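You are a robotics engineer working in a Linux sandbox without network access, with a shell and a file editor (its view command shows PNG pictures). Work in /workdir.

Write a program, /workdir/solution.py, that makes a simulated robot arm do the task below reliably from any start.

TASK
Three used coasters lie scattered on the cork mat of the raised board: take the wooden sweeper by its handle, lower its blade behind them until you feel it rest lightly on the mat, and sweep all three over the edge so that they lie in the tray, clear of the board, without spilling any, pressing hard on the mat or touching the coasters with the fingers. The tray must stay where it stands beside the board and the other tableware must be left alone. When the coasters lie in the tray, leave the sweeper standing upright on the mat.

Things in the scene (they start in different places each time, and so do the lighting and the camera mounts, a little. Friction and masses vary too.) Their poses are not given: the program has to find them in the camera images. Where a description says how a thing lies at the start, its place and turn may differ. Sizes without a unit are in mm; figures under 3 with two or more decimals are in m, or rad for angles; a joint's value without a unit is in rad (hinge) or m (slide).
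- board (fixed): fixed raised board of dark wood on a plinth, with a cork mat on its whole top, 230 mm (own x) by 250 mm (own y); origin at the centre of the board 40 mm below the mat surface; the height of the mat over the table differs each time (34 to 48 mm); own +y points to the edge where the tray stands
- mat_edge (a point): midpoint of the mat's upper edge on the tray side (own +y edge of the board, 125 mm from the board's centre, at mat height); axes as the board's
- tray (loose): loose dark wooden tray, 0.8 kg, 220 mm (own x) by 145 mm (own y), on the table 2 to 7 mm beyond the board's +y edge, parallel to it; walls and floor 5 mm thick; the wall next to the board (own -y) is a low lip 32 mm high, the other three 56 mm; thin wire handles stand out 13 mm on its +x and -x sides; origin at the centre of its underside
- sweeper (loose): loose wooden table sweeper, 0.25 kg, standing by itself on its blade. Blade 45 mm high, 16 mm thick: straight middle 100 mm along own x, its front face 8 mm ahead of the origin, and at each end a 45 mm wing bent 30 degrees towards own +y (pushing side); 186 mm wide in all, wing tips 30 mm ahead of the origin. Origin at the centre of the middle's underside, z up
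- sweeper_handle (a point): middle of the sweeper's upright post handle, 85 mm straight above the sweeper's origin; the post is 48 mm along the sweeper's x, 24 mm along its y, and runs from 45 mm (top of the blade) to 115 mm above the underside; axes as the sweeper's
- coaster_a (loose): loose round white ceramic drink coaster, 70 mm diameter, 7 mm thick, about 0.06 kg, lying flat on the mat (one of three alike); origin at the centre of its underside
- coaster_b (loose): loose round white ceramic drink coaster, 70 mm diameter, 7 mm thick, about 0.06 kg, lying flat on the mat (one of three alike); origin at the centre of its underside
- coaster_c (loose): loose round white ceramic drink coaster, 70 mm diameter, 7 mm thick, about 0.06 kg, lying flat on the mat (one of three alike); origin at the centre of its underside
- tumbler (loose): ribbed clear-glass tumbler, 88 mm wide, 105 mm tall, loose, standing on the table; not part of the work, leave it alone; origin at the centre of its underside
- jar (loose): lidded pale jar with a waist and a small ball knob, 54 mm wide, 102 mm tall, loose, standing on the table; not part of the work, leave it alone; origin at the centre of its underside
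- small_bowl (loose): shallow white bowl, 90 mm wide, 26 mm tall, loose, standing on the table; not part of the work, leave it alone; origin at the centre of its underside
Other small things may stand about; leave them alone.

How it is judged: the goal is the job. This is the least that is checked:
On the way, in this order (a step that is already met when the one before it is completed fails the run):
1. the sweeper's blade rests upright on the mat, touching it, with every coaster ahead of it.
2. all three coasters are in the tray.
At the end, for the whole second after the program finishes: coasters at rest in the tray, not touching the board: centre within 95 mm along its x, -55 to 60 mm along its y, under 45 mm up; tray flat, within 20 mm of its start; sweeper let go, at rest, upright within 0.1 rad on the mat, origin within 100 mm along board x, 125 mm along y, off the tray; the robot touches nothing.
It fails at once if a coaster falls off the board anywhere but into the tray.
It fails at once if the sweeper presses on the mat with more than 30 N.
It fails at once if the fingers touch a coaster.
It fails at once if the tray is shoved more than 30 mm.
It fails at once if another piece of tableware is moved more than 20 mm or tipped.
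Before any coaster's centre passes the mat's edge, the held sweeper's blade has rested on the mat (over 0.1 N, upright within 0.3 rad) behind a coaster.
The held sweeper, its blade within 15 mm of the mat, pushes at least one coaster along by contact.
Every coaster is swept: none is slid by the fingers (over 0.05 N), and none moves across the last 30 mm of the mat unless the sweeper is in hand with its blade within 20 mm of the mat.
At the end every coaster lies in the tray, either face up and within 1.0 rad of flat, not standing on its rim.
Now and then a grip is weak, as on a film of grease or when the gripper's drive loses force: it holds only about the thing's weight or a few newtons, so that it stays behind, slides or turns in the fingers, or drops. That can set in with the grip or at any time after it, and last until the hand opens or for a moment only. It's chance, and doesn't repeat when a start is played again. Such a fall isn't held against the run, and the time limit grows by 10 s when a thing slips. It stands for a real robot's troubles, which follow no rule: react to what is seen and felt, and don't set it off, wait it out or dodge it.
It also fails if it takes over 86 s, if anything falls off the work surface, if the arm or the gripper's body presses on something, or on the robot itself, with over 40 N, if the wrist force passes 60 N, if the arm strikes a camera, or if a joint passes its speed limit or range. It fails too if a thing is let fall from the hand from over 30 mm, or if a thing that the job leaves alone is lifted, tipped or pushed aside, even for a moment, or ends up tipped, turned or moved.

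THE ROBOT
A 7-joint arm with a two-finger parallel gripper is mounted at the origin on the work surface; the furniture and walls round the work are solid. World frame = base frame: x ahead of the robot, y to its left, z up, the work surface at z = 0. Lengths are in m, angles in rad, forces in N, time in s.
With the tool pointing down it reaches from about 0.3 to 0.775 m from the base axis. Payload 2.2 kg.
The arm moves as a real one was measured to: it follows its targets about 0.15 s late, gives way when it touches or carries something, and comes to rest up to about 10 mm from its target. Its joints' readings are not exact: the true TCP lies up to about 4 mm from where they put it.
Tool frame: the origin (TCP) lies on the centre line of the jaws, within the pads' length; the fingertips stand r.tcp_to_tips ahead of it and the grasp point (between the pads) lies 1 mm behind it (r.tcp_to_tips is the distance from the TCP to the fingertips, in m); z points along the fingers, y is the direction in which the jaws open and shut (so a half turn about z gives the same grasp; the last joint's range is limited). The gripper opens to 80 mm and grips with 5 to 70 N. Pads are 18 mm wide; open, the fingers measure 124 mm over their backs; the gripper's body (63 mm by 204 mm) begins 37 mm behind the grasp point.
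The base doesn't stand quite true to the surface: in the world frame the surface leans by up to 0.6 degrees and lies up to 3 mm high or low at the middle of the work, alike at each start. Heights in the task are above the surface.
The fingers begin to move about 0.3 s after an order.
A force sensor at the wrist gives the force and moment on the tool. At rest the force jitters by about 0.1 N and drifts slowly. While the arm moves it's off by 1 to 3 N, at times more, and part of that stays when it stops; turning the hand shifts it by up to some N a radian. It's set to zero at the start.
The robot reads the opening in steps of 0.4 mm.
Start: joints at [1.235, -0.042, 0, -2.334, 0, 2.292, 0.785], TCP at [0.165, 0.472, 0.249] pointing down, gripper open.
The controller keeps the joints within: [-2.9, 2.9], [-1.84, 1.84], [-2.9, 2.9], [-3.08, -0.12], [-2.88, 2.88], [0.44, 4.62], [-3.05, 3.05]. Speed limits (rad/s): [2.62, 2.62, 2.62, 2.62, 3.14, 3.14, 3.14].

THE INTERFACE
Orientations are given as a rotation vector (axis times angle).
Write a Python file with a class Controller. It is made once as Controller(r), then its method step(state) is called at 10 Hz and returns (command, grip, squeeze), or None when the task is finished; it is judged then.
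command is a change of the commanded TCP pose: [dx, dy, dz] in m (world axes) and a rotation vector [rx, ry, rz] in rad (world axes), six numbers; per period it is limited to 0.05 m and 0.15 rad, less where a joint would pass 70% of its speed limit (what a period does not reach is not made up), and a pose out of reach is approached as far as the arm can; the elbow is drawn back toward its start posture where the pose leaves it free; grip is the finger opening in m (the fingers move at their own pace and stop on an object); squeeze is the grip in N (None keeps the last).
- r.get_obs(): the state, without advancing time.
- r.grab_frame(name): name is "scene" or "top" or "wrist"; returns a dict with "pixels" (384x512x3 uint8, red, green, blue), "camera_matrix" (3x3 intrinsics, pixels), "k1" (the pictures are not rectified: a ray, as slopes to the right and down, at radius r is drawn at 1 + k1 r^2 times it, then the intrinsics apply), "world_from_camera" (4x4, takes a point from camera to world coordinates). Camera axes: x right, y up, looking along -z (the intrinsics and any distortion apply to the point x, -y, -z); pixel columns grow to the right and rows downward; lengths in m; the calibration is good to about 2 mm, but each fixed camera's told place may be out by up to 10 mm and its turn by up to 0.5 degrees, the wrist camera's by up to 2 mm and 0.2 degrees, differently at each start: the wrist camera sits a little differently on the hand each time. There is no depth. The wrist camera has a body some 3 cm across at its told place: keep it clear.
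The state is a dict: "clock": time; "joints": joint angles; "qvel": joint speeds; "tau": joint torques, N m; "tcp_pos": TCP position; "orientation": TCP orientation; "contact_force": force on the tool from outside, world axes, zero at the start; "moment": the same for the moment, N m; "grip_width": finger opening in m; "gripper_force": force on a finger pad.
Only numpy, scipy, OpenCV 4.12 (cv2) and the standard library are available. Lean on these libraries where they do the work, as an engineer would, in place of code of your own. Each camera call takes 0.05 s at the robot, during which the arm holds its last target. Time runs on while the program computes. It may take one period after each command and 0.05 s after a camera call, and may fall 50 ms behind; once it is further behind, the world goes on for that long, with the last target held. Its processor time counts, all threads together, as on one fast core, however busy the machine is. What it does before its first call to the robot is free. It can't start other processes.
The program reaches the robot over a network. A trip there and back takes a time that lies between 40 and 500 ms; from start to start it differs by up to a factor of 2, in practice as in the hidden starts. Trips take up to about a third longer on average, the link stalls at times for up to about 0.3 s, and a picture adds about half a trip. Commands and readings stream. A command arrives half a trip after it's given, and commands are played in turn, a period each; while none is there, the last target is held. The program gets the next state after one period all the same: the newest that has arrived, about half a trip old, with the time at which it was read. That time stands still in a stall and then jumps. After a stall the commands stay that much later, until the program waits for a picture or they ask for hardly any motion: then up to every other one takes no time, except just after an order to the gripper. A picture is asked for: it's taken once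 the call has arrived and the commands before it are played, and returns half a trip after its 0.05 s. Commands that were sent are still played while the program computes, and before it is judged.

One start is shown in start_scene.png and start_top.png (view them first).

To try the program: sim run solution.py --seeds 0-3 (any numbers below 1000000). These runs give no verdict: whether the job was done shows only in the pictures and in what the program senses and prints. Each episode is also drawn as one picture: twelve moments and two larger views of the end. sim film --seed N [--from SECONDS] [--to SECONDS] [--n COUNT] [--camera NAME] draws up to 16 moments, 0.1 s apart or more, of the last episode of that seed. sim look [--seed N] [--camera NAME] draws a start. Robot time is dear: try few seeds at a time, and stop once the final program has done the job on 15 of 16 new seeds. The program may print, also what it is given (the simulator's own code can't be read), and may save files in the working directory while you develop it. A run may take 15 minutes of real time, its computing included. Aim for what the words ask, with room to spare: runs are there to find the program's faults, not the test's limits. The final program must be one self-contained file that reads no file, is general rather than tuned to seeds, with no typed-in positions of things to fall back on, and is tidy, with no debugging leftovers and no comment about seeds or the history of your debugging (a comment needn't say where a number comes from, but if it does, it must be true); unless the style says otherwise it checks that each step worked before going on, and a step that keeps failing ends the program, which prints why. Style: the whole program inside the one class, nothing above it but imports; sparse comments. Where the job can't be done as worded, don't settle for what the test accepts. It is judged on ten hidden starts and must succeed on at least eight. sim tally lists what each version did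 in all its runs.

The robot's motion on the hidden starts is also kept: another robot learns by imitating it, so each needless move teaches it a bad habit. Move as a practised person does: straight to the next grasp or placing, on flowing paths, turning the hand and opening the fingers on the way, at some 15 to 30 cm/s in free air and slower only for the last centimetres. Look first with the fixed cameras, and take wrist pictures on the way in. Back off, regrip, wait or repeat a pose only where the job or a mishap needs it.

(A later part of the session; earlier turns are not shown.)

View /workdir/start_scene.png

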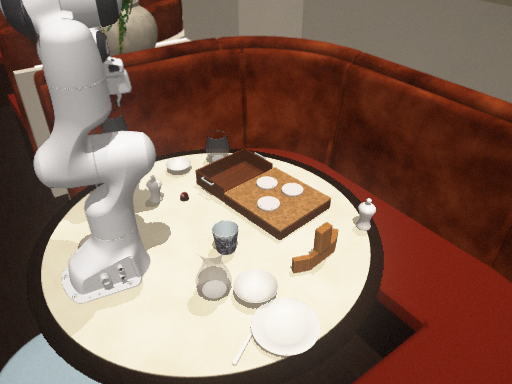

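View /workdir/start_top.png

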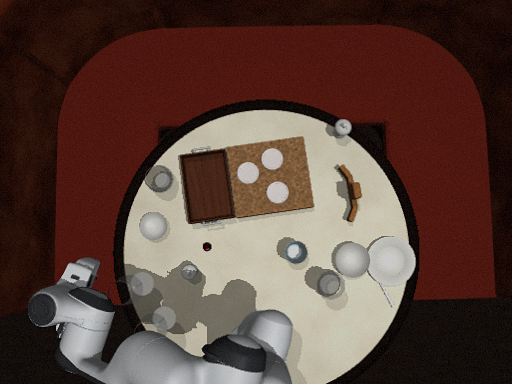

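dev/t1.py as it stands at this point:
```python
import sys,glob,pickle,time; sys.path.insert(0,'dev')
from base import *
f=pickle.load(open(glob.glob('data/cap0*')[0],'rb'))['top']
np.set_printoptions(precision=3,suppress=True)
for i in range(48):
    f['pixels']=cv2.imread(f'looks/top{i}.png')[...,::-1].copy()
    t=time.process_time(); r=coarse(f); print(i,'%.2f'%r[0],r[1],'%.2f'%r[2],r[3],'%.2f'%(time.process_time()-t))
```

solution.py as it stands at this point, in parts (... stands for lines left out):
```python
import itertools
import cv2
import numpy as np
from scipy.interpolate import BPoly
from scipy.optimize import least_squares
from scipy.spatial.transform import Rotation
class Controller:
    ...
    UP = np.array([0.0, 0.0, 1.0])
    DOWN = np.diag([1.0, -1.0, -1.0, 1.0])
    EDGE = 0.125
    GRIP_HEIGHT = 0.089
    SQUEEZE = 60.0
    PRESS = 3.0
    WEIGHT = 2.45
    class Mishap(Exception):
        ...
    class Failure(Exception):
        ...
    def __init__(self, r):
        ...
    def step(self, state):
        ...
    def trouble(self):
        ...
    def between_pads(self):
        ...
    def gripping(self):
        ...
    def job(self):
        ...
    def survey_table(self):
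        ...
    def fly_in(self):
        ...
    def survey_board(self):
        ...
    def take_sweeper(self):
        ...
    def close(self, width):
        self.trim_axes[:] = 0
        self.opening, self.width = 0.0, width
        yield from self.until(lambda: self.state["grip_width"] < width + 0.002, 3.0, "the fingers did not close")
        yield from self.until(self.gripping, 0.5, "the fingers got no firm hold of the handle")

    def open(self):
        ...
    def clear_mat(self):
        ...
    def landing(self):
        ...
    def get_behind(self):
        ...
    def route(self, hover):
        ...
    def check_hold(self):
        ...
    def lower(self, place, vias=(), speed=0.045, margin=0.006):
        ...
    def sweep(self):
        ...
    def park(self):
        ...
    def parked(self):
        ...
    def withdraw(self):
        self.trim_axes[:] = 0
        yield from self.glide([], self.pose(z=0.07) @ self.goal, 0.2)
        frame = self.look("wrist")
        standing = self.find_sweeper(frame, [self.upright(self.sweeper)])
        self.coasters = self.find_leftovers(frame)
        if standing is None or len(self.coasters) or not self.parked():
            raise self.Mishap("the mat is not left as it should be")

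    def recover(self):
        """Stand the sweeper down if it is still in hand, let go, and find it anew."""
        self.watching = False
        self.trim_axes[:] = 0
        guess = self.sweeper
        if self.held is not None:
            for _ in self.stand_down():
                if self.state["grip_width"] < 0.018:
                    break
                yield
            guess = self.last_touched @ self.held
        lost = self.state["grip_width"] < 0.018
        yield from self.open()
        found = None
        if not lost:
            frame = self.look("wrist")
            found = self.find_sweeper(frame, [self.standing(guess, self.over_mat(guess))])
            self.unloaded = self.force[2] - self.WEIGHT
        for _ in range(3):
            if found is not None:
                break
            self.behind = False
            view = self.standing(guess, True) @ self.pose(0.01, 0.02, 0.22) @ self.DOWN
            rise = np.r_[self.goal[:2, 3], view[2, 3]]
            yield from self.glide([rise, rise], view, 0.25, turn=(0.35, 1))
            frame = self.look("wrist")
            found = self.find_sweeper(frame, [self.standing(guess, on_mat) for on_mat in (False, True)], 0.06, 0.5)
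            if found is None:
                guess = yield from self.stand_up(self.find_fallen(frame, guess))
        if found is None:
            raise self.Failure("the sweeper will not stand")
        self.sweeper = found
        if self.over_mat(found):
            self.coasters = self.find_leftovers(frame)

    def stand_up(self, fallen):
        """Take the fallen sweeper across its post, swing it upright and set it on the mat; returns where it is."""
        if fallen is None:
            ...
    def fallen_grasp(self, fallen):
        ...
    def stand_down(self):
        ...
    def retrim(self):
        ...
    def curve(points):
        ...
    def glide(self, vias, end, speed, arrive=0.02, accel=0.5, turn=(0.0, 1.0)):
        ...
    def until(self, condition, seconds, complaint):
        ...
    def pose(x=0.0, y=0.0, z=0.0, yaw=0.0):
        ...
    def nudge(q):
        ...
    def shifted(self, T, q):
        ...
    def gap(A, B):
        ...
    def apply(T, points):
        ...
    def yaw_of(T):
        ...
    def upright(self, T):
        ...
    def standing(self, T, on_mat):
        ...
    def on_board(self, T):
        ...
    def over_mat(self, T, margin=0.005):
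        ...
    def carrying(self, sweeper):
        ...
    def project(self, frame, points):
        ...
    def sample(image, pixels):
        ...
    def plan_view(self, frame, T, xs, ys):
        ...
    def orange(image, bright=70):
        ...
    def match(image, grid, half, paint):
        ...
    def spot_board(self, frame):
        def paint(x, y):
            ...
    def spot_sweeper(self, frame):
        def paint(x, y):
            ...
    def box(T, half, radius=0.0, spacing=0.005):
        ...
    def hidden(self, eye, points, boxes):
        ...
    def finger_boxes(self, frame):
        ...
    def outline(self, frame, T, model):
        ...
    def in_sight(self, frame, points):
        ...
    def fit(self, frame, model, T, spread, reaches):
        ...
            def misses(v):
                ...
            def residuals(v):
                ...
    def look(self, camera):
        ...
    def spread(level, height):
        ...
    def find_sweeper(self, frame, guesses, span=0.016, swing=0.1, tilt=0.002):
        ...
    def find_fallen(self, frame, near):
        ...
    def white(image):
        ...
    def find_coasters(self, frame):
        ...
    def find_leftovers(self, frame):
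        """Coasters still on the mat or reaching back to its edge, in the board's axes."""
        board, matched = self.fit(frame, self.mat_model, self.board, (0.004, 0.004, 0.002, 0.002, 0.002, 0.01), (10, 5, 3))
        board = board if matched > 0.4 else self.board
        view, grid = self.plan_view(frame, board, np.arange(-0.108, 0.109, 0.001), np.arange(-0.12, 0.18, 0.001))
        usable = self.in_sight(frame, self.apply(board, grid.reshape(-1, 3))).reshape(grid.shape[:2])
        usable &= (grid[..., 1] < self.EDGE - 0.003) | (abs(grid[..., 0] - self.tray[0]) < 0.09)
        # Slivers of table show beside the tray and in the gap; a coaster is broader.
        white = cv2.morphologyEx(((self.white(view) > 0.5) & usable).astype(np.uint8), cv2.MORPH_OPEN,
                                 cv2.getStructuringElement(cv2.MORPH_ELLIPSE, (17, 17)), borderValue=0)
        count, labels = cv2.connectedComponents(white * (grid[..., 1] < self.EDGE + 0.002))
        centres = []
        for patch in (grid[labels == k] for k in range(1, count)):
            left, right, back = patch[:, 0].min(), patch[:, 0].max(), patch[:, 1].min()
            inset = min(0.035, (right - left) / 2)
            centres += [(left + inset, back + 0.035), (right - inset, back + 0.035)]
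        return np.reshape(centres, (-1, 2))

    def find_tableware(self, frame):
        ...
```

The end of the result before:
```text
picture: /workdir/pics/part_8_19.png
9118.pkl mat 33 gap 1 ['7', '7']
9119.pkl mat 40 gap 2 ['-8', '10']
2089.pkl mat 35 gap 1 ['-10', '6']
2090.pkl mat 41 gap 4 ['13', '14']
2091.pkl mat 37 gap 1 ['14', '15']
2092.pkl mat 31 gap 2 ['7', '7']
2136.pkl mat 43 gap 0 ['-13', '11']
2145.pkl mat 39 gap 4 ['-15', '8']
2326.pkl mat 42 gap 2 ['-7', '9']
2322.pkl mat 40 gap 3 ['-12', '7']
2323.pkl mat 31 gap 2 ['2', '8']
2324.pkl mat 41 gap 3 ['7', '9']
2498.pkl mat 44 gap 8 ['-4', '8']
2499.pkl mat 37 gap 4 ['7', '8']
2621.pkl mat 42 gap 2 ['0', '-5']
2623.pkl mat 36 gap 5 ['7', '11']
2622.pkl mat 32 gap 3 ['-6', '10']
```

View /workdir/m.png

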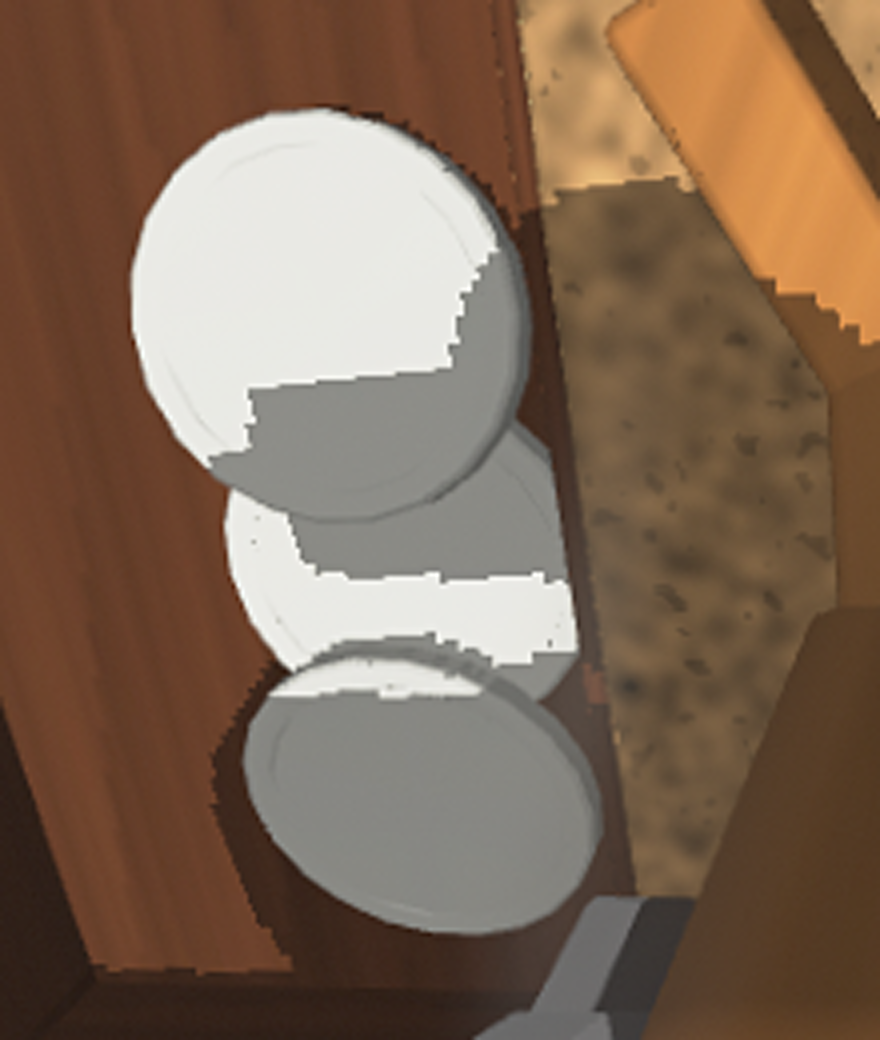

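```bash
cd /workdir; python3 - <<'E'
s=open('solution.py').read()
def rep(a,b):
    global s
    assert s.count(a)==1,a
    s=s.replace(a,b)
rep("white * (grid[..., 1] < self.EDGE + 0.002))","white * on_mat)")
rep("        usable &= (grid[..., 1] < self.EDGE - 0.003) | (abs","        on_mat = grid[..., 1] < self.EDGE - 0.003\n        usable &= on_mat | (abs")
rep('Coasters still on the mat or reaching back to its edge','Coasters still on the mat or leaning back over its edge')
rep("            self.unloaded = self.force[2] - self.WEIGHT\n","")
rep('''        yield from self.until(lambda: self.state["grip_width"] < width + 0.002, 3.0, "the fingers did not close")
        yield from self.until(self.gripping, 0.5,''','''        yield from self.until(lambda: self.state["grip_width"] < width + 0.02, 3.0, "the fingers did not close")
        self.unloaded = self.force[2] - self.WEIGHT
        yield from self.until(self.gripping, 1.0,''')
rep('''            self.coasters = self.find_leftovers(frame)

    def stand_up''','''            self.coasters = self.find_leftovers(frame)
            if len(self.coasters):
                off = np.linalg.inv(self.landing()) @ found
                self.behind |= abs(off[0, 3]) < 0.012 and off[1, 3] < 0.01 and abs(self.yaw_of(off)) < 0.08

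    def stand_up''')
open('solution.py','w').write(s)
E
cat > dev/t10.py <<'E'
import sys,glob,pickle; sys.path.insert(0,'.')
from solution import *
log,fr,x=pickle.load(open(sorted(glob.glob('data/run*'))[-1],'rb'))
class R:
    def grab_frame(s,n): return s.f if n=='top' else fr[1][2]
r=R(); r.f=pickle.load(open(glob.glob('data/cap0*')[0],'rb'))['top']; out=[]
for i in range(48):
    c=Controller(r); c.state=log[0][0]; c.hand=c.nudge(np.r_[c.state['tcp_pos'],c.state['orientation']])
    r.f['pixels']=cv2.imread(f'looks/top{i}.png')[...,::-1].copy(); c.survey_table(); f=c.look('top'); c.coasters=c.find_coasters(f)
    c.held=np.linalg.inv(c.pose(z=.089)@c.DOWN); c.goal=c.hand=c.carrying(c.sweeper); land=c.landing(); h=c.carrying(c.pose(z=.022)@land); v=c.route(h)
    P=c.curve([c.goal[:3,3],*v,h[:3,3]]); s=np.r_[0,np.cumsum(np.linalg.norm(np.diff(P,axis=0),axis=1))]; u=np.clip((s/s[-1]-.25)/.6,0,1); u=u*u*(3-2*u)
    yaw=(1-u)*c.yaw_of(c.sweeper)+u*c.yaw_of(land); im=f['pixels'][...,::-1].copy(); room=1;low=1
    for p,a in zip(P,yaw):
        T=c.pose(p[0],p[1],p[2]-.089,a); W=c.apply(T,[(.093,.016,0),(.085,.03,0),(-.093,.016,0),(-.085,.03,0)])
        room=min(room,(np.linalg.norm(W[:,None,:2]-c.tableware[:,:2],axis=2)-c.tableware[:,2]).min())
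        b=c.apply(np.linalg.inv(c.board),W); m=(abs(b[:,0])<.12)&(b[:,1]>-.135)
        if m.any() and b[m,1].min()<-.115: low=min(low,b[0,2])
        W[:,2]=.07
        for q in c.project(f,W): im[int(q[1]+.5),int(q[0]+.5)]=(0,255,0)
    print(i,'HIGH' if len(v)>4 else '','room %.0f low %.0f'%(room*1e3,low*1e3),(c.on_board(land)[:2,3]*1e3).round(),end=' | ')
    out.append(im[100:290,160:420])
cv2.imwrite('m.png',np.vstack([np.hstack(out[i*6:i*6+6]) for i in range(8)]))
E
python3 dev/t10.py
```

View /workdir/m.png

```bash
cd /workdir; cat solution.py
```

```text
0 HIGH room 22 low 119 [  -2. -106.] | 1 HIGH room -18 low 121 [   5. -103.] | 2  room 54 low 28 [  2. -88.] | 3  room 40 low 29 [   7. -104.] | 4  room 72 low 30 [ -1. -86.] | 5  room 52 low 28 [  4. -84.] | 6  room 39 low 27 [ -3. -95.] | 7  room 36 low 26 [  5. -93.] | 8  room 40 low 27 [ -2. -99.] | 9  room 40 low 28 [  1. -96.] | 10  room 42 low 27 [  3. -83.] | 11  room 67 low 30 [  7. -94.] | 12  room 47 low 26 [  3. -94.] | 13  room 47 low 27 [  6. -84.] | 14  room 44 low 28 [ -1. -90.] | 15  room 77 low 28 [  1. -82.] | 16  room 37 low 28 [  1. -88.] | 17  room 36 low 31 [   7. -104.] | 18  room 67 low 25 [ -2. -98.] | 19  room 36 low 28 [  5. -83.] | 20  room 36 low 27 [   4. -101.] | 21  room 21 low 30 [   1. -101.] | 22  room 45 low 29 [  4. -93.] | 23  room 56 low 27 [ -0. -90.] | 24  room 36 low 25 [   0. -108.] | 25 HIGH room -17 low 118 [   4. -106.] | 26  room 40 low 27 [  0. -99.] | 27  room 42 low 33 [ -2. -86.] | 28  room 44 low 31 [   7. -105.] | 29  room 71 low 27 [   4. -106.] | 30  room 33 low 33 [ -1. -97.] | 31  room 34 low 33 [   3. -102.] | 32  room 70 low 31 [ -2. -85.] | 33  room 43 low 32 [  2. -92.] | 34  room 67 low 27 [ -0. -99.] | 35  room 54 low 30 [  8. -93.] | 36  room 76 low 28 [  -1. -102.] | 37  room 44 low 27 [   5. -105.] | 38  room 59 low 29 [ -4. -90.] | 39  room 55 low 30 [  2. -96.] | 40  room 42 low 29 [  -1. -104.] | 41  room 75 low 30 [ -3. -95.] | 42  room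 36 low 28 [  6. -96.] | 43  room 45 low 28 [  1. -97.] | 44  room 27 low 32 [  7. -89.] | 45  room 40 low 29 [  3. -92.] | 46 HIGH room 11 low 121 [  -2. -106.] | 47  room 62 low 28 [ -3. -98.] |
```

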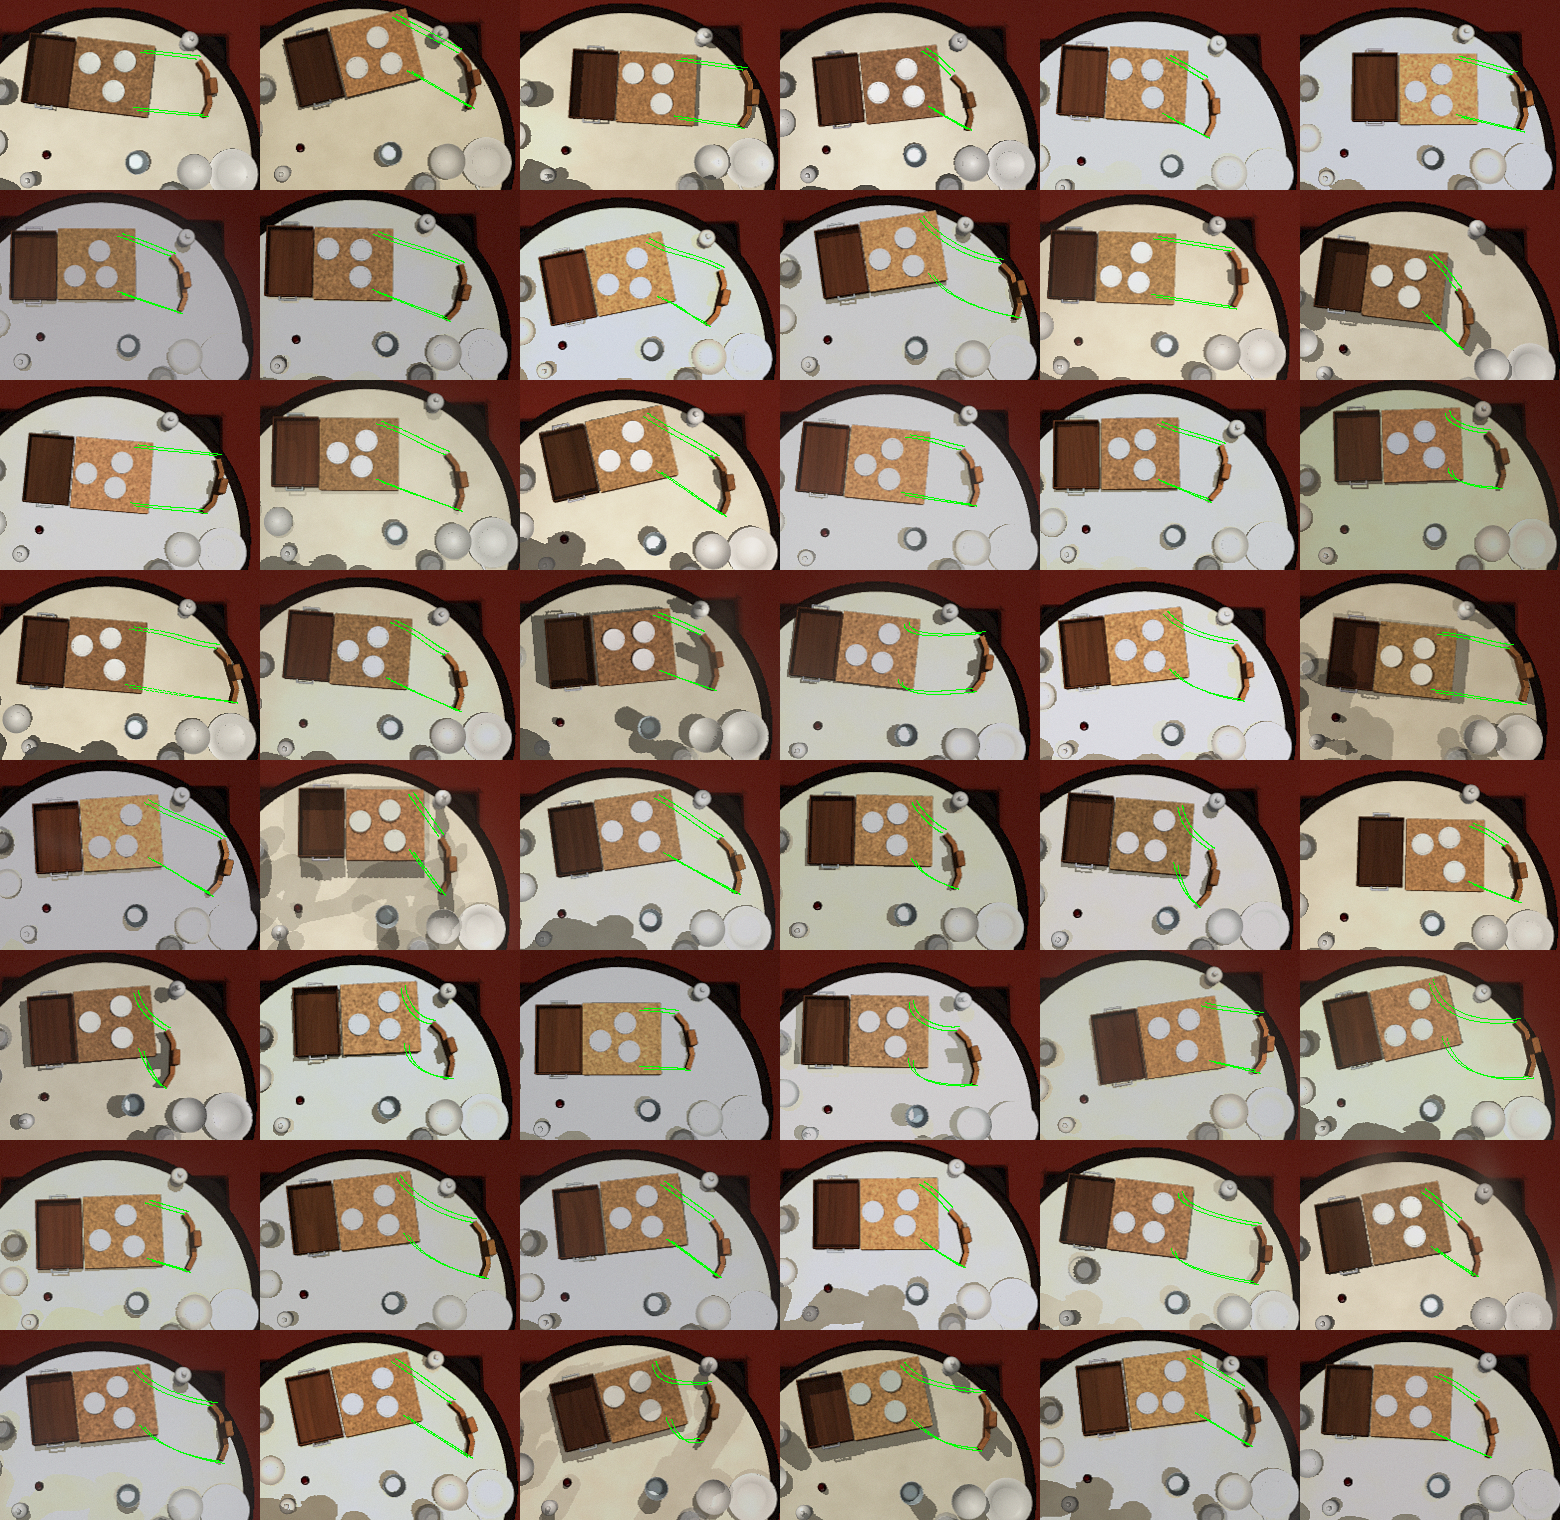

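```text
import itertools

import cv2
import numpy as np
from scipy.interpolate import BPoly
from scipy.optimize import least_squares
from scipy.spatial.transform import Rotation


class Controller:
    """Sweeps three coasters off the mat into the tray. Poses are 4x4; the board's lies on top of the mat."""

    UP = np.array([0.0, 0.0, 1.0])
    DOWN = np.diag([1.0, -1.0, -1.0, 1.0])
    EDGE = 0.125
    GRIP_HEIGHT = 0.089
    SQUEEZE = 60.0
    PRESS = 3.0
    WEIGHT = 2.45

    class Mishap(Exception):
        """The sweeper has to be let go and taken afresh."""

    class Failure(Exception):
        """The job cannot go on."""

    def __init__(self, r):
        self.r = r
        self.mat_model = [self.box(np.eye(4), (0.115, self.EDGE, 0.0001))]
        self.tray_model = [self.box(self.pose(z=0.028), (0.11, 0.0725, 0.028))]
        self.sweeper_model = [self.box(self.pose(z=0.0225), (0.05, 0.008, 0.0225), 0.002),
                              self.box(self.pose(z=0.08), (0.024, 0.012, 0.035), 0.004)]
        self.sweeper_model += [self.box(self.pose(side * 0.0695, 0.01125, 0.0225, side * np.pi / 6),
                                        (0.0225, 0.008, 0.0225), 0.002) for side in (-1, 1)]
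        self.opening, self.width = 0.08, 0.024
        self.trim, self.trim_axes = np.zeros(6), np.zeros(6)
        self.state = self.held = self.mount = None
        self.watching = self.behind = self.finishing = False
        self.doubts = 0
        self.flow = self.job()

    def step(self, state):
        first = self.state is None
        self.fresh = first or state["clock"] > self.state["clock"]
        self.state, self.force = state, np.asarray(state["contact_force"])
        self.hand = self.nudge(np.r_[state["tcp_pos"], state["orientation"]])
        if first:
            self.goal, self.sent, self.trail = self.hand.copy(), self.hand.copy(), [self.hand.copy()] * 2
        try:
            trouble = self.trouble()
            self.flow.throw(trouble) if trouble else next(self.flow)
        except StopIteration:
            return None
        except (self.Failure, self.Mishap) as why:
            print("Stopped:", why)
            return None
        self.retrim()
        command = self.gap(self.sent, self.shifted(self.goal, self.trim))
        command /= max(1, np.linalg.norm(command[:3]) / 0.045, np.linalg.norm(command[3:]) / 0.12)
        self.sent = self.shifted(self.sent, command)
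        self.trail = self.trail[-5:] + [self.goal.copy()]
        return command, self.opening, self.SQUEEZE

    def trouble(self):
        """A mishap, once two readings in a row show a knock or a failing grip."""
        holding = self.held is not None
        if holding and self.state["grip_width"] > 0.018:
            self.last_touched = self.hand
        self.knocked = np.linalg.norm(self.force) > 16
        slipping = holding and not self.gripping()
        if self.finishing and self.between_pads():
            # Resting on the mat, the sweeper follows the pads even in a weak grip.
            slipping = False
        if not self.watching or not (self.knocked or slipping):
            self.doubts = 0
            return None
        self.doubts += self.fresh
        if self.doubts < 2:
            return None
        return self.Mishap("the tool met resistance" if self.knocked else "the grip gave way")

    def between_pads(self):
        return abs(self.state["grip_width"] - self.width) < 0.002

    def gripping(self):
        return self.between_pads() and self.state["gripper_force"] > self.SQUEEZE / 3

    # The job

    def job(self):
        self.survey_table()
        yield from self.fly_in()
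        self.survey_board()
        for _ in range(6):
            try:
                self.watching = True
                if len(self.coasters) or not self.parked():
                    yield from self.take_sweeper()
                    yield from self.clear_mat()
                yield from self.withdraw()
                break
            except self.Mishap as what:
                print("Mishap:", what)
                yield from self.recover()
        else:
            raise self.Failure("the sweeper kept slipping or knocking")
        print("Done: the coasters lie in the tray and the sweeper stands on the mat.")

    def survey_table(self):
        frame = self.look("top")
        self.board, _ = self.fit(frame, self.mat_model, self.spot_board(frame), self.spread(0.02, 0.001), (5, 3, 2))
        self.sweeper = self.spot_sweeper(frame)
        tray, _ = self.fit(frame, self.tray_model, self.board @ self.pose(0, 0.202, -0.041),
                           (0.01, 0.002, 0.001, 0.002, 0.002, 0.01), (5, 3, 2))
        self.tray = self.on_board(tray)[:2, 3]
        things = self.find_tableware(frame)
        self.tableware = things[[not self.over_mat(self.pose(x, y)) for x, y, _ in things]]
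        # The arm is still at rest, so this picture tells where the camera sits on the hand.
        self.mount = np.linalg.inv(self.r.grab_frame("wrist")["world_from_camera"]) @ self.hand

    def fly_in(self):
        """Rise clear of the tall glassware and fly to where the wrist camera sees board and sweeper."""
        view = self.board @ self.pose(-0.025, -0.075, 0.29) @ self.DOWN
        rise = self.goal[:3, 3] + 0.13 * self.UP
        along = view[:3, 3] - self.sweeper[:3, 3]
        along *= [1, 1, 0] / np.linalg.norm(along[:2])
        yield from self.glide([rise, rise, view[:3, 3] + 0.15 * along], view, 0.3, arrive=0.05)

    def survey_board(self):
        frame = self.look("wrist")
        board, matched = self.fit(frame, self.mat_model, self.board, self.spread(0.02, 0.006), (22, 10, 4, 3))
        if matched < 0.6:
            raise self.Failure("the wrist camera cannot make out the mat")
        shift = (board - self.board)[:2, 3]
        self.board = board
        self.tableware[:, :2] += shift
        self.coasters = self.find_coasters(frame)
        if len(self.coasters) < 3:
            raise self.Failure("fewer than three coasters are in sight on the mat")
        self.sweeper[:2, 3] += shift
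        self.sweeper = self.find_sweeper(frame, [self.sweeper])
        if self.sweeper is None:
            raise self.Failure("the wrist camera cannot make out the sweeper")

    def take_sweeper(self):
        self.sweeper = self.upright(self.sweeper)
        grasp = self.sweeper @ self.pose(z=self.GRIP_HEIGHT) @ self.DOWN
        p, above = grasp[:3, 3], self.goal[2, 3] - grasp[2, 3]
        self.opening = 0.06 if above > 0.02 else self.opening
        for _ in self.glide([p + share * above * self.UP for share in (0.8, 0.5, 0.35)], grasp, 0.25, turn=(0, 0.7)):
            self.trim_axes[:] = self.goal[2, 3] < p[2] + 0.06
            yield
        yield from self.until(lambda: np.linalg.norm(self.hand[:3, 3] - p) < 0.007, 1.5, "the handle was not reached")
        yield from self.close(0.024)
        # The pads centre the post and square it to themselves; only its place and lean between them stay free.
        found = np.linalg.inv(self.hand @ self.DOWN) @ self.sweeper
        lean = np.arctan2(found[0, 2], found[2, 2])
        self.held = self.DOWN @ self.nudge([found[0, 3], 0, found[2, 3], 0, lean, 0])
        self.last_touched = self.hand
        self.goal[:3, 3] += self.trim[:3]
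        self.trim[:3] = 0

    def close(self, width):
        self.trim_axes[:] = 0
        self.opening, self.width = 0.0, width
        yield from self.until(lambda: self.state["grip_width"] < width + 0.02, 3.0, "the fingers did not close")
        self.unloaded = self.force[2] - self.WEIGHT
        yield from self.until(self.gripping, 1.0, "the fingers got no firm hold of the handle")

    def open(self):
        self.held, self.finishing = None, False
        self.opening = min(max(self.state["grip_width"], 0.024) + 0.026, 0.08)
        wider = min(self.state["grip_width"] + 0.006, self.opening - 0.005)
        yield from self.until(lambda: self.state["grip_width"] > wider, 2.0, "the fingers did not open")

    def clear_mat(self):
        for _ in range(3):
            if len(self.coasters):
                if not self.behind:
                    yield from self.get_behind()
                yield from self.sweep()
            yield from self.park()
            if not len(self.coasters):
                break
        self.sweeper = self.hand @ self.held
        yield from self.open()
        if len(self.coasters):
            raise self.Failure("a coaster will not go into the tray")

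    def landing(self):
        """Where the blade comes down: behind every coaster, wings included, and in line with them."""
        x, y = self.coasters.T
        lane = (x.max() + x.min()) / 2
        lane = np.clip(self.tray[0], min(x.max() - 0.055, lane), max(x.min() + 0.055, lane))
        behind = np.clip(np.min(y - 0.06 - 0.577 * np.maximum(abs(x - lane) - 0.033, 0)), -0.11, 0.07)
        leeway = 0.35 * (0.07 - behind)
        return self.board @ self.pose(np.clip(lane, self.tray[0] - leeway, self.tray[0] + leeway), behind)

    def get_behind(self):
        self.finishing = False
        land = self.landing()
        hover = self.carrying(self.pose(z=0.022) @ land)
        yield from self.glide(self.route(hover), hover, 0.2, turn=(0.25, 0.85))
        self.check_hold()
        yield from self.lower(land)
        self.behind = True

    def route(self, hover):
        """Via points that carry the blade low and round the tableware, or else over it."""
        start, end = self.goal[:3, 3], hover[:3, 3]
        lift = np.r_[self.hand[:2, 3], end[2] + 0.015]
        if self.over_mat(self.goal @ self.held):
            return [lift, lift, end + 0.015 * self.UP]
        across, ahead = self.board[:3, 0], self.board[:3, 1]
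        corner = lift + ahead * ((end - lift) @ ahead)
        blade = np.array([(x, 0.577 * max(abs(x) - 0.05, 0), 0) for x in np.linspace(-0.088, 0.088, 9)])
        turning = np.clip((np.linspace(0, 1, 200) - 0.45) / 0.45, 0, 1)[:, None, None]
        blades = (1 - turning) * (blade @ (self.goal @ self.held)[:3, :3].T) + turning * (blade @ self.board[:3, :3].T)
        things = self.tableware
        straight = (lift + end) / 2 + 0.0075 * self.UP
        options = []
        for via in [straight, (straight + corner) / 2] + [corner + s * across for s in (0, -0.03, 0.03, -0.06, 0.06)]:
            swept = (self.curve([start, lift, lift, lift, via, end])[:, None] + blades).reshape(-1, 1, 3)
            room = np.min(np.linalg.norm(swept[..., :2] - things[:, :2], axis=2) - things[:, 2] - 0.008, initial=1)
            options.append((min(room, 0.035), via))
        room, via = max(options, key=lambda option: option[0])
        if room > 0.012:
            return [lift, lift, lift, via]
        return [lift + 0.075 * self.UP] * 4 + [end + 0.11 * self.UP] * 3

    def check_hold(self):
        frame = self.look("wrist")
        expected = frame["hand"] @ self.held
        seen, matched = self.fit(frame, self.sweeper_model, expected, (0.01, 0.002, 0.01, 0.005, 0.03, 0.005), (12, 8, 5, 3))
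        moved = self.gap(np.eye(4), np.linalg.inv(expected) @ seen)
        if matched < 0.5 or abs(moved[0]) > 0.012 or abs(moved[2]) > 0.008 or abs(moved[4]) > 0.04:
            raise self.Mishap("the sweeper has shifted in the fingers")
        self.held = self.held @ self.pose(x=moved[0])

    def lower(self, place, vias=(), speed=0.045, margin=0.006):
        """Bring the blade down on place until the wrist feels it rest."""
        self.trim_axes[:] = 0, 0, 0, 1, 1, 1
        loads = []
        for _ in self.glide(vias, self.carrying(self.pose(z=margin) @ place), speed):
            loads.append(self.force[2])
            yield
        loads.append(self.force[2])
        self.unloaded = np.median(loads[-5:])
        felt = 0
        while felt < 2:
            depth = place[2, 3] - (self.hand @ self.held)[2, 3]
            if depth > 0.008 or place[2, 3] - (self.goal @ self.held)[2, 3] > 0.025:
                raise self.Mishap("the blade was not felt to come to rest")
            self.goal[2, 3] -= 0.0004 if felt else 0.0016
            yield
            if self.fresh:
                felt = felt + 1 if self.force[2] - self.unloaded > 2.0 else 0
        self.goal[2, 3] += 0.003

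    def sweep(self):
        """Push along the tray's middle line, gathering speed so that the coasters slide in flat."""
        ahead = self.board[:3, 1]
        start = self.on_board(self.goal @ self.held)[1, 3]
        in_line, end = (self.carrying(self.board @ self.pose(self.tray[0], y))
                        for y in (max(0.04, 0.6 * start + 0.04), self.EDGE - 0.003))
        for T in in_line, end:
            # Joint friction makes the arm trail its motion to or from the base.
            outward = T[:2, 3] / np.linalg.norm(T[:2, 3])
            T[:2, 3] += 0.024 * np.clip(outward @ ahead[:2], -0.2, 0.25) * outward
        height = min(self.goal[2, 3], self.hand[2, 3] - 0.002 - self.trim[2])
        lowest = height - 0.006
        self.rest_height = (self.hand @ self.held)[2, 3]
        self.trim_axes[:] = 0, 0, 0, 1, 1, 1
        for _ in self.glide([in_line[:3, 3]] * 2, end, 0.17, arrive=0.08, accel=0.15):
            if self.fresh:
                height += 0.00015 * np.clip(self.force[2] - self.unloaded - self.PRESS, -4, 10)
            self.goal[2, 3] = height = max(height, lowest)
            self.finishing = self.on_board(self.goal @ self.held)[1, 3] > 0.04
            yield
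        self.trim_axes[:] = 0
        yield from self.until(lambda: self.on_board(self.hand @ self.held)[1, 3] > self.EDGE - 0.014, 1.5,
                              "the blade did not reach the edge")
        self.behind = False

    def park(self):
        """Draw the blade back from the edge, stand it on the mat and see what is left to sweep."""
        place = self.board @ self.pose(self.tray[0], self.EDGE - 0.055)
        place[2, 3] = self.rest_height
        vias = [self.goal[:3, 3] + 0.018 * self.UP, self.carrying(place)[:3, 3] + 0.022 * self.UP]
        yield from self.lower(place, vias, 0.12, 0.004)
        self.coasters = self.find_leftovers(self.look("wrist"))

    def parked(self):
        x, y, z = self.on_board(self.sweeper)[:3, 3]
        return abs(x) < 0.05 and abs(y) < self.EDGE - 0.03 and abs(z) < 0.015

    def withdraw(self):
        self.trim_axes[:] = 0
        yield from self.glide([], self.pose(z=0.07) @ self.goal, 0.2)
        frame = self.look("wrist")
        standing = self.find_sweeper(frame, [self.upright(self.sweeper)])
        self.coasters = self.find_leftovers(frame)
        if standing is None or len(self.coasters) or not self.parked():
            raise self.Mishap("the mat is not left as it should be")

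    def recover(self):
        """Stand the sweeper down if it is still in hand, let go, and find it anew."""
        self.watching = False
        self.trim_axes[:] = 0
        guess = self.sweeper
        if self.held is not None:
            for _ in self.stand_down():
                if self.state["grip_width"] < 0.018:
< truncated lines 314-463 >
...] + q[:3]
        return out

    @staticmethod
    def gap(A, B):
        return np.r_[B[:3, 3] - A[:3, 3], Rotation.from_matrix(B[:3, :3] @ A[:3, :3].T).as_rotvec()]

    @staticmethod
    def apply(T, points):
        return np.asarray(points) @ T[:3, :3].T + T[:3, 3]

    @staticmethod
    def yaw_of(T):
        return np.arctan2(T[1, 0], T[0, 0])

    def upright(self, T):
        return self.pose(*T[:3, 3], self.yaw_of(T))

    def standing(self, T, on_mat):
        return self.pose(*T[:2, 3], self.board[2, 3] * on_mat, self.yaw_of(T))

    def on_board(self, T):
        return np.linalg.inv(self.board) @ T

    def over_mat(self, T, margin=0.005):
        x, y = self.on_board(T)[:2, 3]
        return abs(x) < 0.1 and margin - self.EDGE < y < self.EDGE + 0.01 - 4 * margin

    def carrying(self, sweeper):
        return sweeper @ np.linalg.inv(self.held)

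    # Vision

    def project(self, frame, points):
        c = self.apply(np.linalg.inv(frame["world_from_camera"]), points)
        ray = c[..., :2] * [1, -1] / np.maximum(-c[..., 2:], 1e-3)
        ray *= 1 + frame["k1"] * np.minimum((ray * ray).sum(-1, keepdims=True), 3)
        K = frame["camera_matrix"]
        return ray * [K[0, 0], K[1, 1]] + K[:2, 2]

    @staticmethod
    def sample(image, pixels):
        return cv2.remap(image, pixels.astype(np.float32), None, cv2.INTER_LINEAR)

    def plan_view(self, frame, T, xs, ys):
        """The picture as it falls on the xy plane of T, and that plane's grid."""
        grid = np.stack(np.meshgrid(xs, ys, [0.0], indexing="ij"), -1)[:, :, 0]
        return self.sample(frame["pixels"], self.project(frame, self.apply(T, grid))).astype(np.float32), grid

    @staticmethod
    def orange(image, bright=70):
        red, green, blue = cv2.split(image)
        return (np.clip(((red - blue) / (red + 1) - 0.3) / 0.15, 0, 1)
                * np.clip(((green - blue) / (abs(red - blue) + 1) - 0.15) / 0.1, 0, 1)
                * np.clip(2 * green / bright - 1, 0, 1))

    @staticmethod
    def match(image, grid, half, paint):
        """Best score, place and turn of a painted template in a plan view."""
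        cell = grid[1, 0, 0] - grid[0, 0, 0]
        n = round(half / cell)
        x, y = np.mgrid[-n:n + 1, -n:n + 1] * cell
        image = cv2.copyMakeBorder(image, n, n, n, n, cv2.BORDER_CONSTANT)
        found = []
        for a in np.radians(np.arange(-180, 180, 5)):
            t = paint(x * np.cos(a) + y * np.sin(a), y * np.cos(a) - x * np.sin(a)).astype(np.float32)
            _, score, _, (j, i) = cv2.minMaxLoc(cv2.matchTemplate(image, t, cv2.TM_CCORR))
            found.append((score / t[t > 0].sum(), grid[i, j, 0], grid[i, j, 1], a))
        return max(found)

    def spot_board(self, frame):
        def paint(x, y):
            mat = (abs(x) < 0.115) & (abs(y) < 0.125)
            tray = (abs(x) < 0.11) & (abs(y - 0.202) < 0.07)
            ring = (abs(x) < 0.14) & (abs(y) < 0.155) & ~mat
            return np.dstack([1.0 * mat - ring, 0.5 * tray - 0.5 * mat])

        view, grid = self.plan_view(frame, self.pose(z=0.041), np.arange(0, 0.8, 0.008), np.arange(-0.6, 0.6, 0.008))
        dark = np.clip((90 - view[..., 1]) / 30, 0, 1)
        score, x, y, yaw = self.match(np.dstack([self.orange(view), dark]), grid, 0.3, paint)
        if score < 0.4:
            raise self.Failure("the board is not in sight")
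        return self.pose(x, y, 0.041, yaw)

    def spot_sweeper(self, frame):
        def paint(x, y):
            off = abs(y - np.maximum(abs(x) - 0.052, 0) * 0.577)
            blade = (off < 0.009) & (abs(x) < 0.092)
            return 1.0 * blade - 0.4 * ((off < 0.028) & (abs(abs(x) - 0.07) < 0.04) & ~blade)

        view, grid = self.plan_view(frame, self.pose(z=0.045), np.arange(0.15, 0.8, 0.004), np.arange(-0.6, 0.6, 0.004))
        on_board = self.apply(np.linalg.inv(self.board), grid)
        free = (abs(on_board[..., 0]) > 0.125) | (abs(on_board[..., 1] - 0.077) > 0.212)
        score, x, y, yaw = self.match(self.orange(view, 50) * free, grid, 0.12, paint)
        if score < 0.25:
            raise self.Failure("the sweeper is not in sight")
        return self.pose(x, y, 0, yaw)

    @staticmethod
    def box(T, half, radius=0.0, spacing=0.005):
        """A model part; each row holds an edge point, the edge's direction and its two faces' normals."""
        rows, axes = [], np.eye(3)
        for k, a, b in itertools.product(range(3), (-1, 1), (-1, 1)):
            i, j = (k + 1) % 3, (k + 2) % 3
            for s in np.linspace(0.003 - half[k], half[k] - 0.003, max(int(2 * half[k] / spacing), 2)):
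                rows.append([s * axes[k] + a * half[i] * axes[i] + b * half[j] * axes[j],
                             axes[k], a * axes[i], b * axes[j]])
        rows = np.array(rows) @ T[:3, :3].T
        rows[:, 0] += T[:3, 3]
        return T, half, radius, rows

    def hidden(self, eye, points, boxes):
        """Which points have one of the boxes between them and the eye."""
        out = np.zeros(len(points), bool)
        for T, half in boxes:
            inverse = np.linalg.inv(T)
            e = self.apply(inverse, eye)
            ray = self.apply(inverse, points) - e + 1e-9
            a, b = (np.negative(half) - e) / ray, (half - e) / ray
            out |= np.minimum(a, b).max(1) < np.minimum(np.maximum(a, b).min(1), 1)
        return out

    def finger_boxes(self, frame):
        return [(frame["hand"] @ self.pose(0, side * (frame["width"] / 2 + 0.018), -0.03), (0.015, 0.019, 0.042))
                for side in (-1, 1)]

    def outline(self, frame, T, model):
        """Points on the outline of a model made of rounded boxes, and the outline's directions there."""
        eye = self.apply(np.linalg.inv(T), frame["world_from_camera"][:3, 3])
        points, along = [], []
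        for k, (_, _, radius, rows) in enumerate(model):
            facing = np.einsum("nij,nj->ni", rows[:, 2:], eye - rows[:, 0]) > 0
            others = [(P, np.add(half, 0.0005)) for i, (P, half, _, _) in enumerate(model) if i != k]
            rows = rows[(facing.sum(1) == 1) & ~self.hidden(eye, rows[:, 0], others)]
            corner = rows[:, 2] + rows[:, 3]
            out = np.cross(eye - rows[:, 0], rows[:, 1])
            out *= (np.sign((out * corner).sum(1)) / np.linalg.norm(out, axis=1))[:, None]
            points.append(rows[:, 0] + radius * (out - corner))
            along.append(rows[:, 1])
        return np.vstack(points), np.vstack(along)

    def in_sight(self, frame, points):
        pixels = self.project(frame, points)
        inside = (pixels > 4).all(1) & (pixels < [507, 370]).all(1)
        return inside & ~self.hidden(frame["world_from_camera"][:3, 3], points, self.finger_boxes(frame))

    def fit(self, frame, model, T, spread, reaches):
        """Move a model's edges onto the picture's; returns its pose and the share of edge points matched.

        spread is the prior on the six pose changes in the model's own axes, reaches the searches in pixels.
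        """
        q, spread = np.zeros(6), np.array(spread)
        for reach in reaches:
            now = T @ self.nudge(q)
            points, along = self.outline(frame, now, model)
            seen = self.in_sight(frame, self.apply(now, points))
            if seen.sum() < 15:
                return T, 0.0
            points, along = points[seen], along[seen]
            pixels = self.project(frame, self.apply(now, points))
            tangent = self.project(frame, self.apply(now, points + 0.001 * along)) - pixels
            tangent /= np.linalg.norm(tangent, axis=1, keepdims=True) + 1e-9
            normal = tangent[:, ::-1] * [1, -1]
            steps = np.arange(-reach - 1, reach + 1.1, 0.5)
            line = pixels[:, None] + steps[:, None] * normal[:, None]
            profile = sum(self.sample(frame["colours"], line + s * tangent[:, None]) for s in (-3, -1.5, 0, 1.5, 3)) / 5
            contrast = np.linalg.norm(profile[:, 4:] - profile[:, :-4], axis=2)
            steps = steps[2:-2]
            peak = np.argmax(np.minimum(contrast, 0.5 + 0.1 * contrast) * (1 - 0.4 * (steps / reach) ** 2), 1)
            good = (contrast[np.arange(len(peak)), peak] > 0.12) & (abs(steps[peak]) < reach)
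            target = pixels + steps[peak, None] * normal

            def misses(v):
                moved = self.project(frame, self.apply(T @ self.nudge(v), points))
                return ((moved - target) * normal).sum(1)[good]

            def residuals(v):
                d = misses(v) / max(reach / 4, 1)
                return np.r_[np.sign(d) * np.sqrt(np.log1p(d * d)), v / spread]

            q = least_squares(residuals, q, x_scale=spread, method="lm", max_nfev=50).x
        return T @ self.nudge(q), (abs(misses(q)) < 1.5).sum() / len(points)

    def look(self, camera):
        frame = dict(self.r.grab_frame(camera))
        frame["hand"] = frame["world_from_camera"] @ self.mount if camera == "wrist" else self.hand
        frame["width"] = self.state["grip_width"]
        # Log colours, with brightness played down so that shadows count for less.
        red, green, blue = cv2.split(np.log(cv2.GaussianBlur(frame["pixels"], (0, 0), 0.7).astype(np.float32) + 15))
        frame["colours"] = np.dstack([1.5 * (red - blue), 1.5 * (red - green), 0.6 * green])
        return frame

    @staticmethod
    def spread(level, height):
        return level, level, height, 0.002, 0.002, 0.1

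    def find_sweeper(self, frame, guesses, span=0.016, swing=0.1, tilt=0.002):
        """The sweeper's pose, looked for within span, swing and tilt of each guess, or None."""
        slope = cv2.Sobel(frame["colours"], -1, 1, 0) + 1j * cv2.Sobel(frame["colours"], -1, 0, 1)
        lines = (slope ** 2).sum(2) / ((abs(slope) ** 2).sum(2) + 0.1)
        lines = cv2.GaussianBlur(np.dstack([lines.real, lines.imag]).astype(np.float32), (0, 0), 2)
        steps = np.arange(-span, span + 0.001, 0.004)
        shifts = np.array([(x, y, 0) for x in steps for y in steps])
        found = []
        for guess, yaw in itertools.product(guesses, np.linspace(-swing, swing, 2 * round(swing / 0.07) + 1)):
            T = self.shifted(guess, [0, 0, 0, 0, 0, yaw])
            points, along = (rows[::2] for rows in self.outline(frame, T, self.sweeper_model))
            dx, dy = (self.project(frame, self.apply(T, points + 0.001 * along))
                      - self.project(frame, self.apply(T, points))).T
            angle = 2 * np.arctan2(dy, dx)
            met = self.sample(lines, self.project(frame, self.apply(T, points) + shifts[:, None]))
            scores = -(met * np.c_[np.cos(angle), np.sin(angle)]).mean((1, 2))
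            found.append((scores.max(), self.pose(*shifts[scores.argmax()]) @ T))
        spread = (0.01, 0.01, 0.002 + 0.1 * tilt, tilt, tilt, 0.1)
        fits = [self.fit(frame, self.sweeper_model, T, spread, (8, 6, 4, 3))
                for _, T in sorted(found, key=lambda f: -f[0])[:2 + len(guesses) // 2]]
        sweeper, matched = max(fits, key=lambda f: f[1])
        return sweeper if matched > 0.62 else None

    def find_fallen(self, frame, near):
        """The sweeper lying on the table on its back or face, or leaning forward on the board."""
        corners = np.vstack([rows[:, 0] for *_, rows in self.sweeper_model])
        guesses = []
        for lean in np.radians([-88, 35, 48, 60, 72, 85, 98]):
            T = self.pose(*near[:2, 3], 0, self.yaw_of(near)) @ self.nudge([0, 0, 0, -lean, 0, 0])
            guesses.append(self.pose(z=-self.apply(T, corners)[:, 2].min()) @ T)
        return self.find_sweeper(frame, guesses, 0.08, 0.4, 0.1)

    @staticmethod
    def white(image):
        return np.clip(((image[..., 2] + 1) / (image[..., 0] + 1) - 0.6) / 0.15, 0, 1) * np.clip((image[..., 2] - 30) / 20, 0, 1)

    def find_coasters(self, frame):
        """Centres of the coasters on the mat, in the board's axes."""
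        view, grid = self.plan_view(frame, self.board @ self.pose(z=0.005),
                                    np.arange(-0.113, 0.114, 0.002), np.arange(-0.123, 0.124, 0.002))
        disc = (np.hypot(*np.mgrid[-18:19, -18:19]) < 17.5).astype(np.float32)
        cover = cv2.filter2D(self.white(view), -1, disc / disc.sum(), borderType=cv2.BORDER_CONSTANT)
        centres = []
        while len(centres) < 3 and cover.max() > 0.5:
            centres.append(grid[np.unravel_index(cover.argmax(), cover.shape)][:2])
            cover[np.linalg.norm(grid[..., :2] - centres[-1], axis=2) < 0.062] = 0
        return np.reshape(centres, (-1, 2))

    def find_leftovers(self, frame):
        """Coasters still on the mat or leaning back over its edge, in the board's axes."""
        board, matched = self.fit(frame, self.mat_model, self.board, (0.004, 0.004, 0.002, 0.002, 0.002, 0.01), (10, 5, 3))
        board = board if matched > 0.4 else self.board
        view, grid = self.plan_view(frame, board, np.arange(-0.108, 0.109, 0.001), np.arange(-0.12, 0.18, 0.001))
        usable = self.in_sight(frame, self.apply(board, grid.reshape(-1, 3))).reshape(grid.shape[:2])
        on_mat = grid[..., 1] < self.EDGE - 0.003
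        usable &= on_mat | (abs(grid[..., 0] - self.tray[0]) < 0.09)
        # Slivers of table show beside the tray and in the gap; a coaster is broader.
        white = cv2.morphologyEx(((self.white(view) > 0.5) & usable).astype(np.uint8), cv2.MORPH_OPEN,
                                 cv2.getStructuringElement(cv2.MORPH_ELLIPSE, (17, 17)), borderValue=0)
        count, labels = cv2.connectedComponents(white * on_mat)
        centres = []
        for patch in (grid[labels == k] for k in range(1, count)):
            left, right, back = patch[:, 0].min(), patch[:, 0].max(), patch[:, 1].min()
            inset = min(0.035, (right - left) / 2)
            centres += [(left + inset, back + 0.035), (right - inset, back + 0.035)]
        return np.reshape(centres, (-1, 2))

    def find_tableware(self, frame):
        """Round things standing on the table, as rows of x, y and radius."""
        view, grid = self.plan_view(frame, self.pose(z=0.07), np.arange(0.1, 0.8, 0.003), np.arange(-0.6, 0.3, 0.003))
        grey = cv2.GaussianBlur(np.log(view.mean(2) + 15), (0, 0), 0.8)
        slope = cv2.Sobel(grey, -1, 0, 1) + 1j * cv2.Sobel(grey, -1, 1, 0)
        lines = slope ** 2 / (abs(slope) ** 2 + 0.02)
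        x, y = np.mgrid[-18:19, -18:19] * 0.003
        radii, scores = np.arange(0.024, 0.047, 0.003), []
        for radius in radii:
            ring = np.exp(-((np.hypot(x, y) - radius) / 0.003) ** 2 + 2j * np.arctan2(y, x))
            ring /= abs(ring).sum()
            scores.append(sum(cv2.filter2D(part(lines).astype(np.float32), -1, part(ring)) for part in (np.real, np.imag)))
        best, size = np.max(scores, 0), radii[np.argmax(scores, 0)]
        peaks = (best > 0.55) & (best == cv2.dilate(best, np.ones((15, 15))))
        return np.c_[grid[peaks][:, :2], size[peaks] + 0.003]
```

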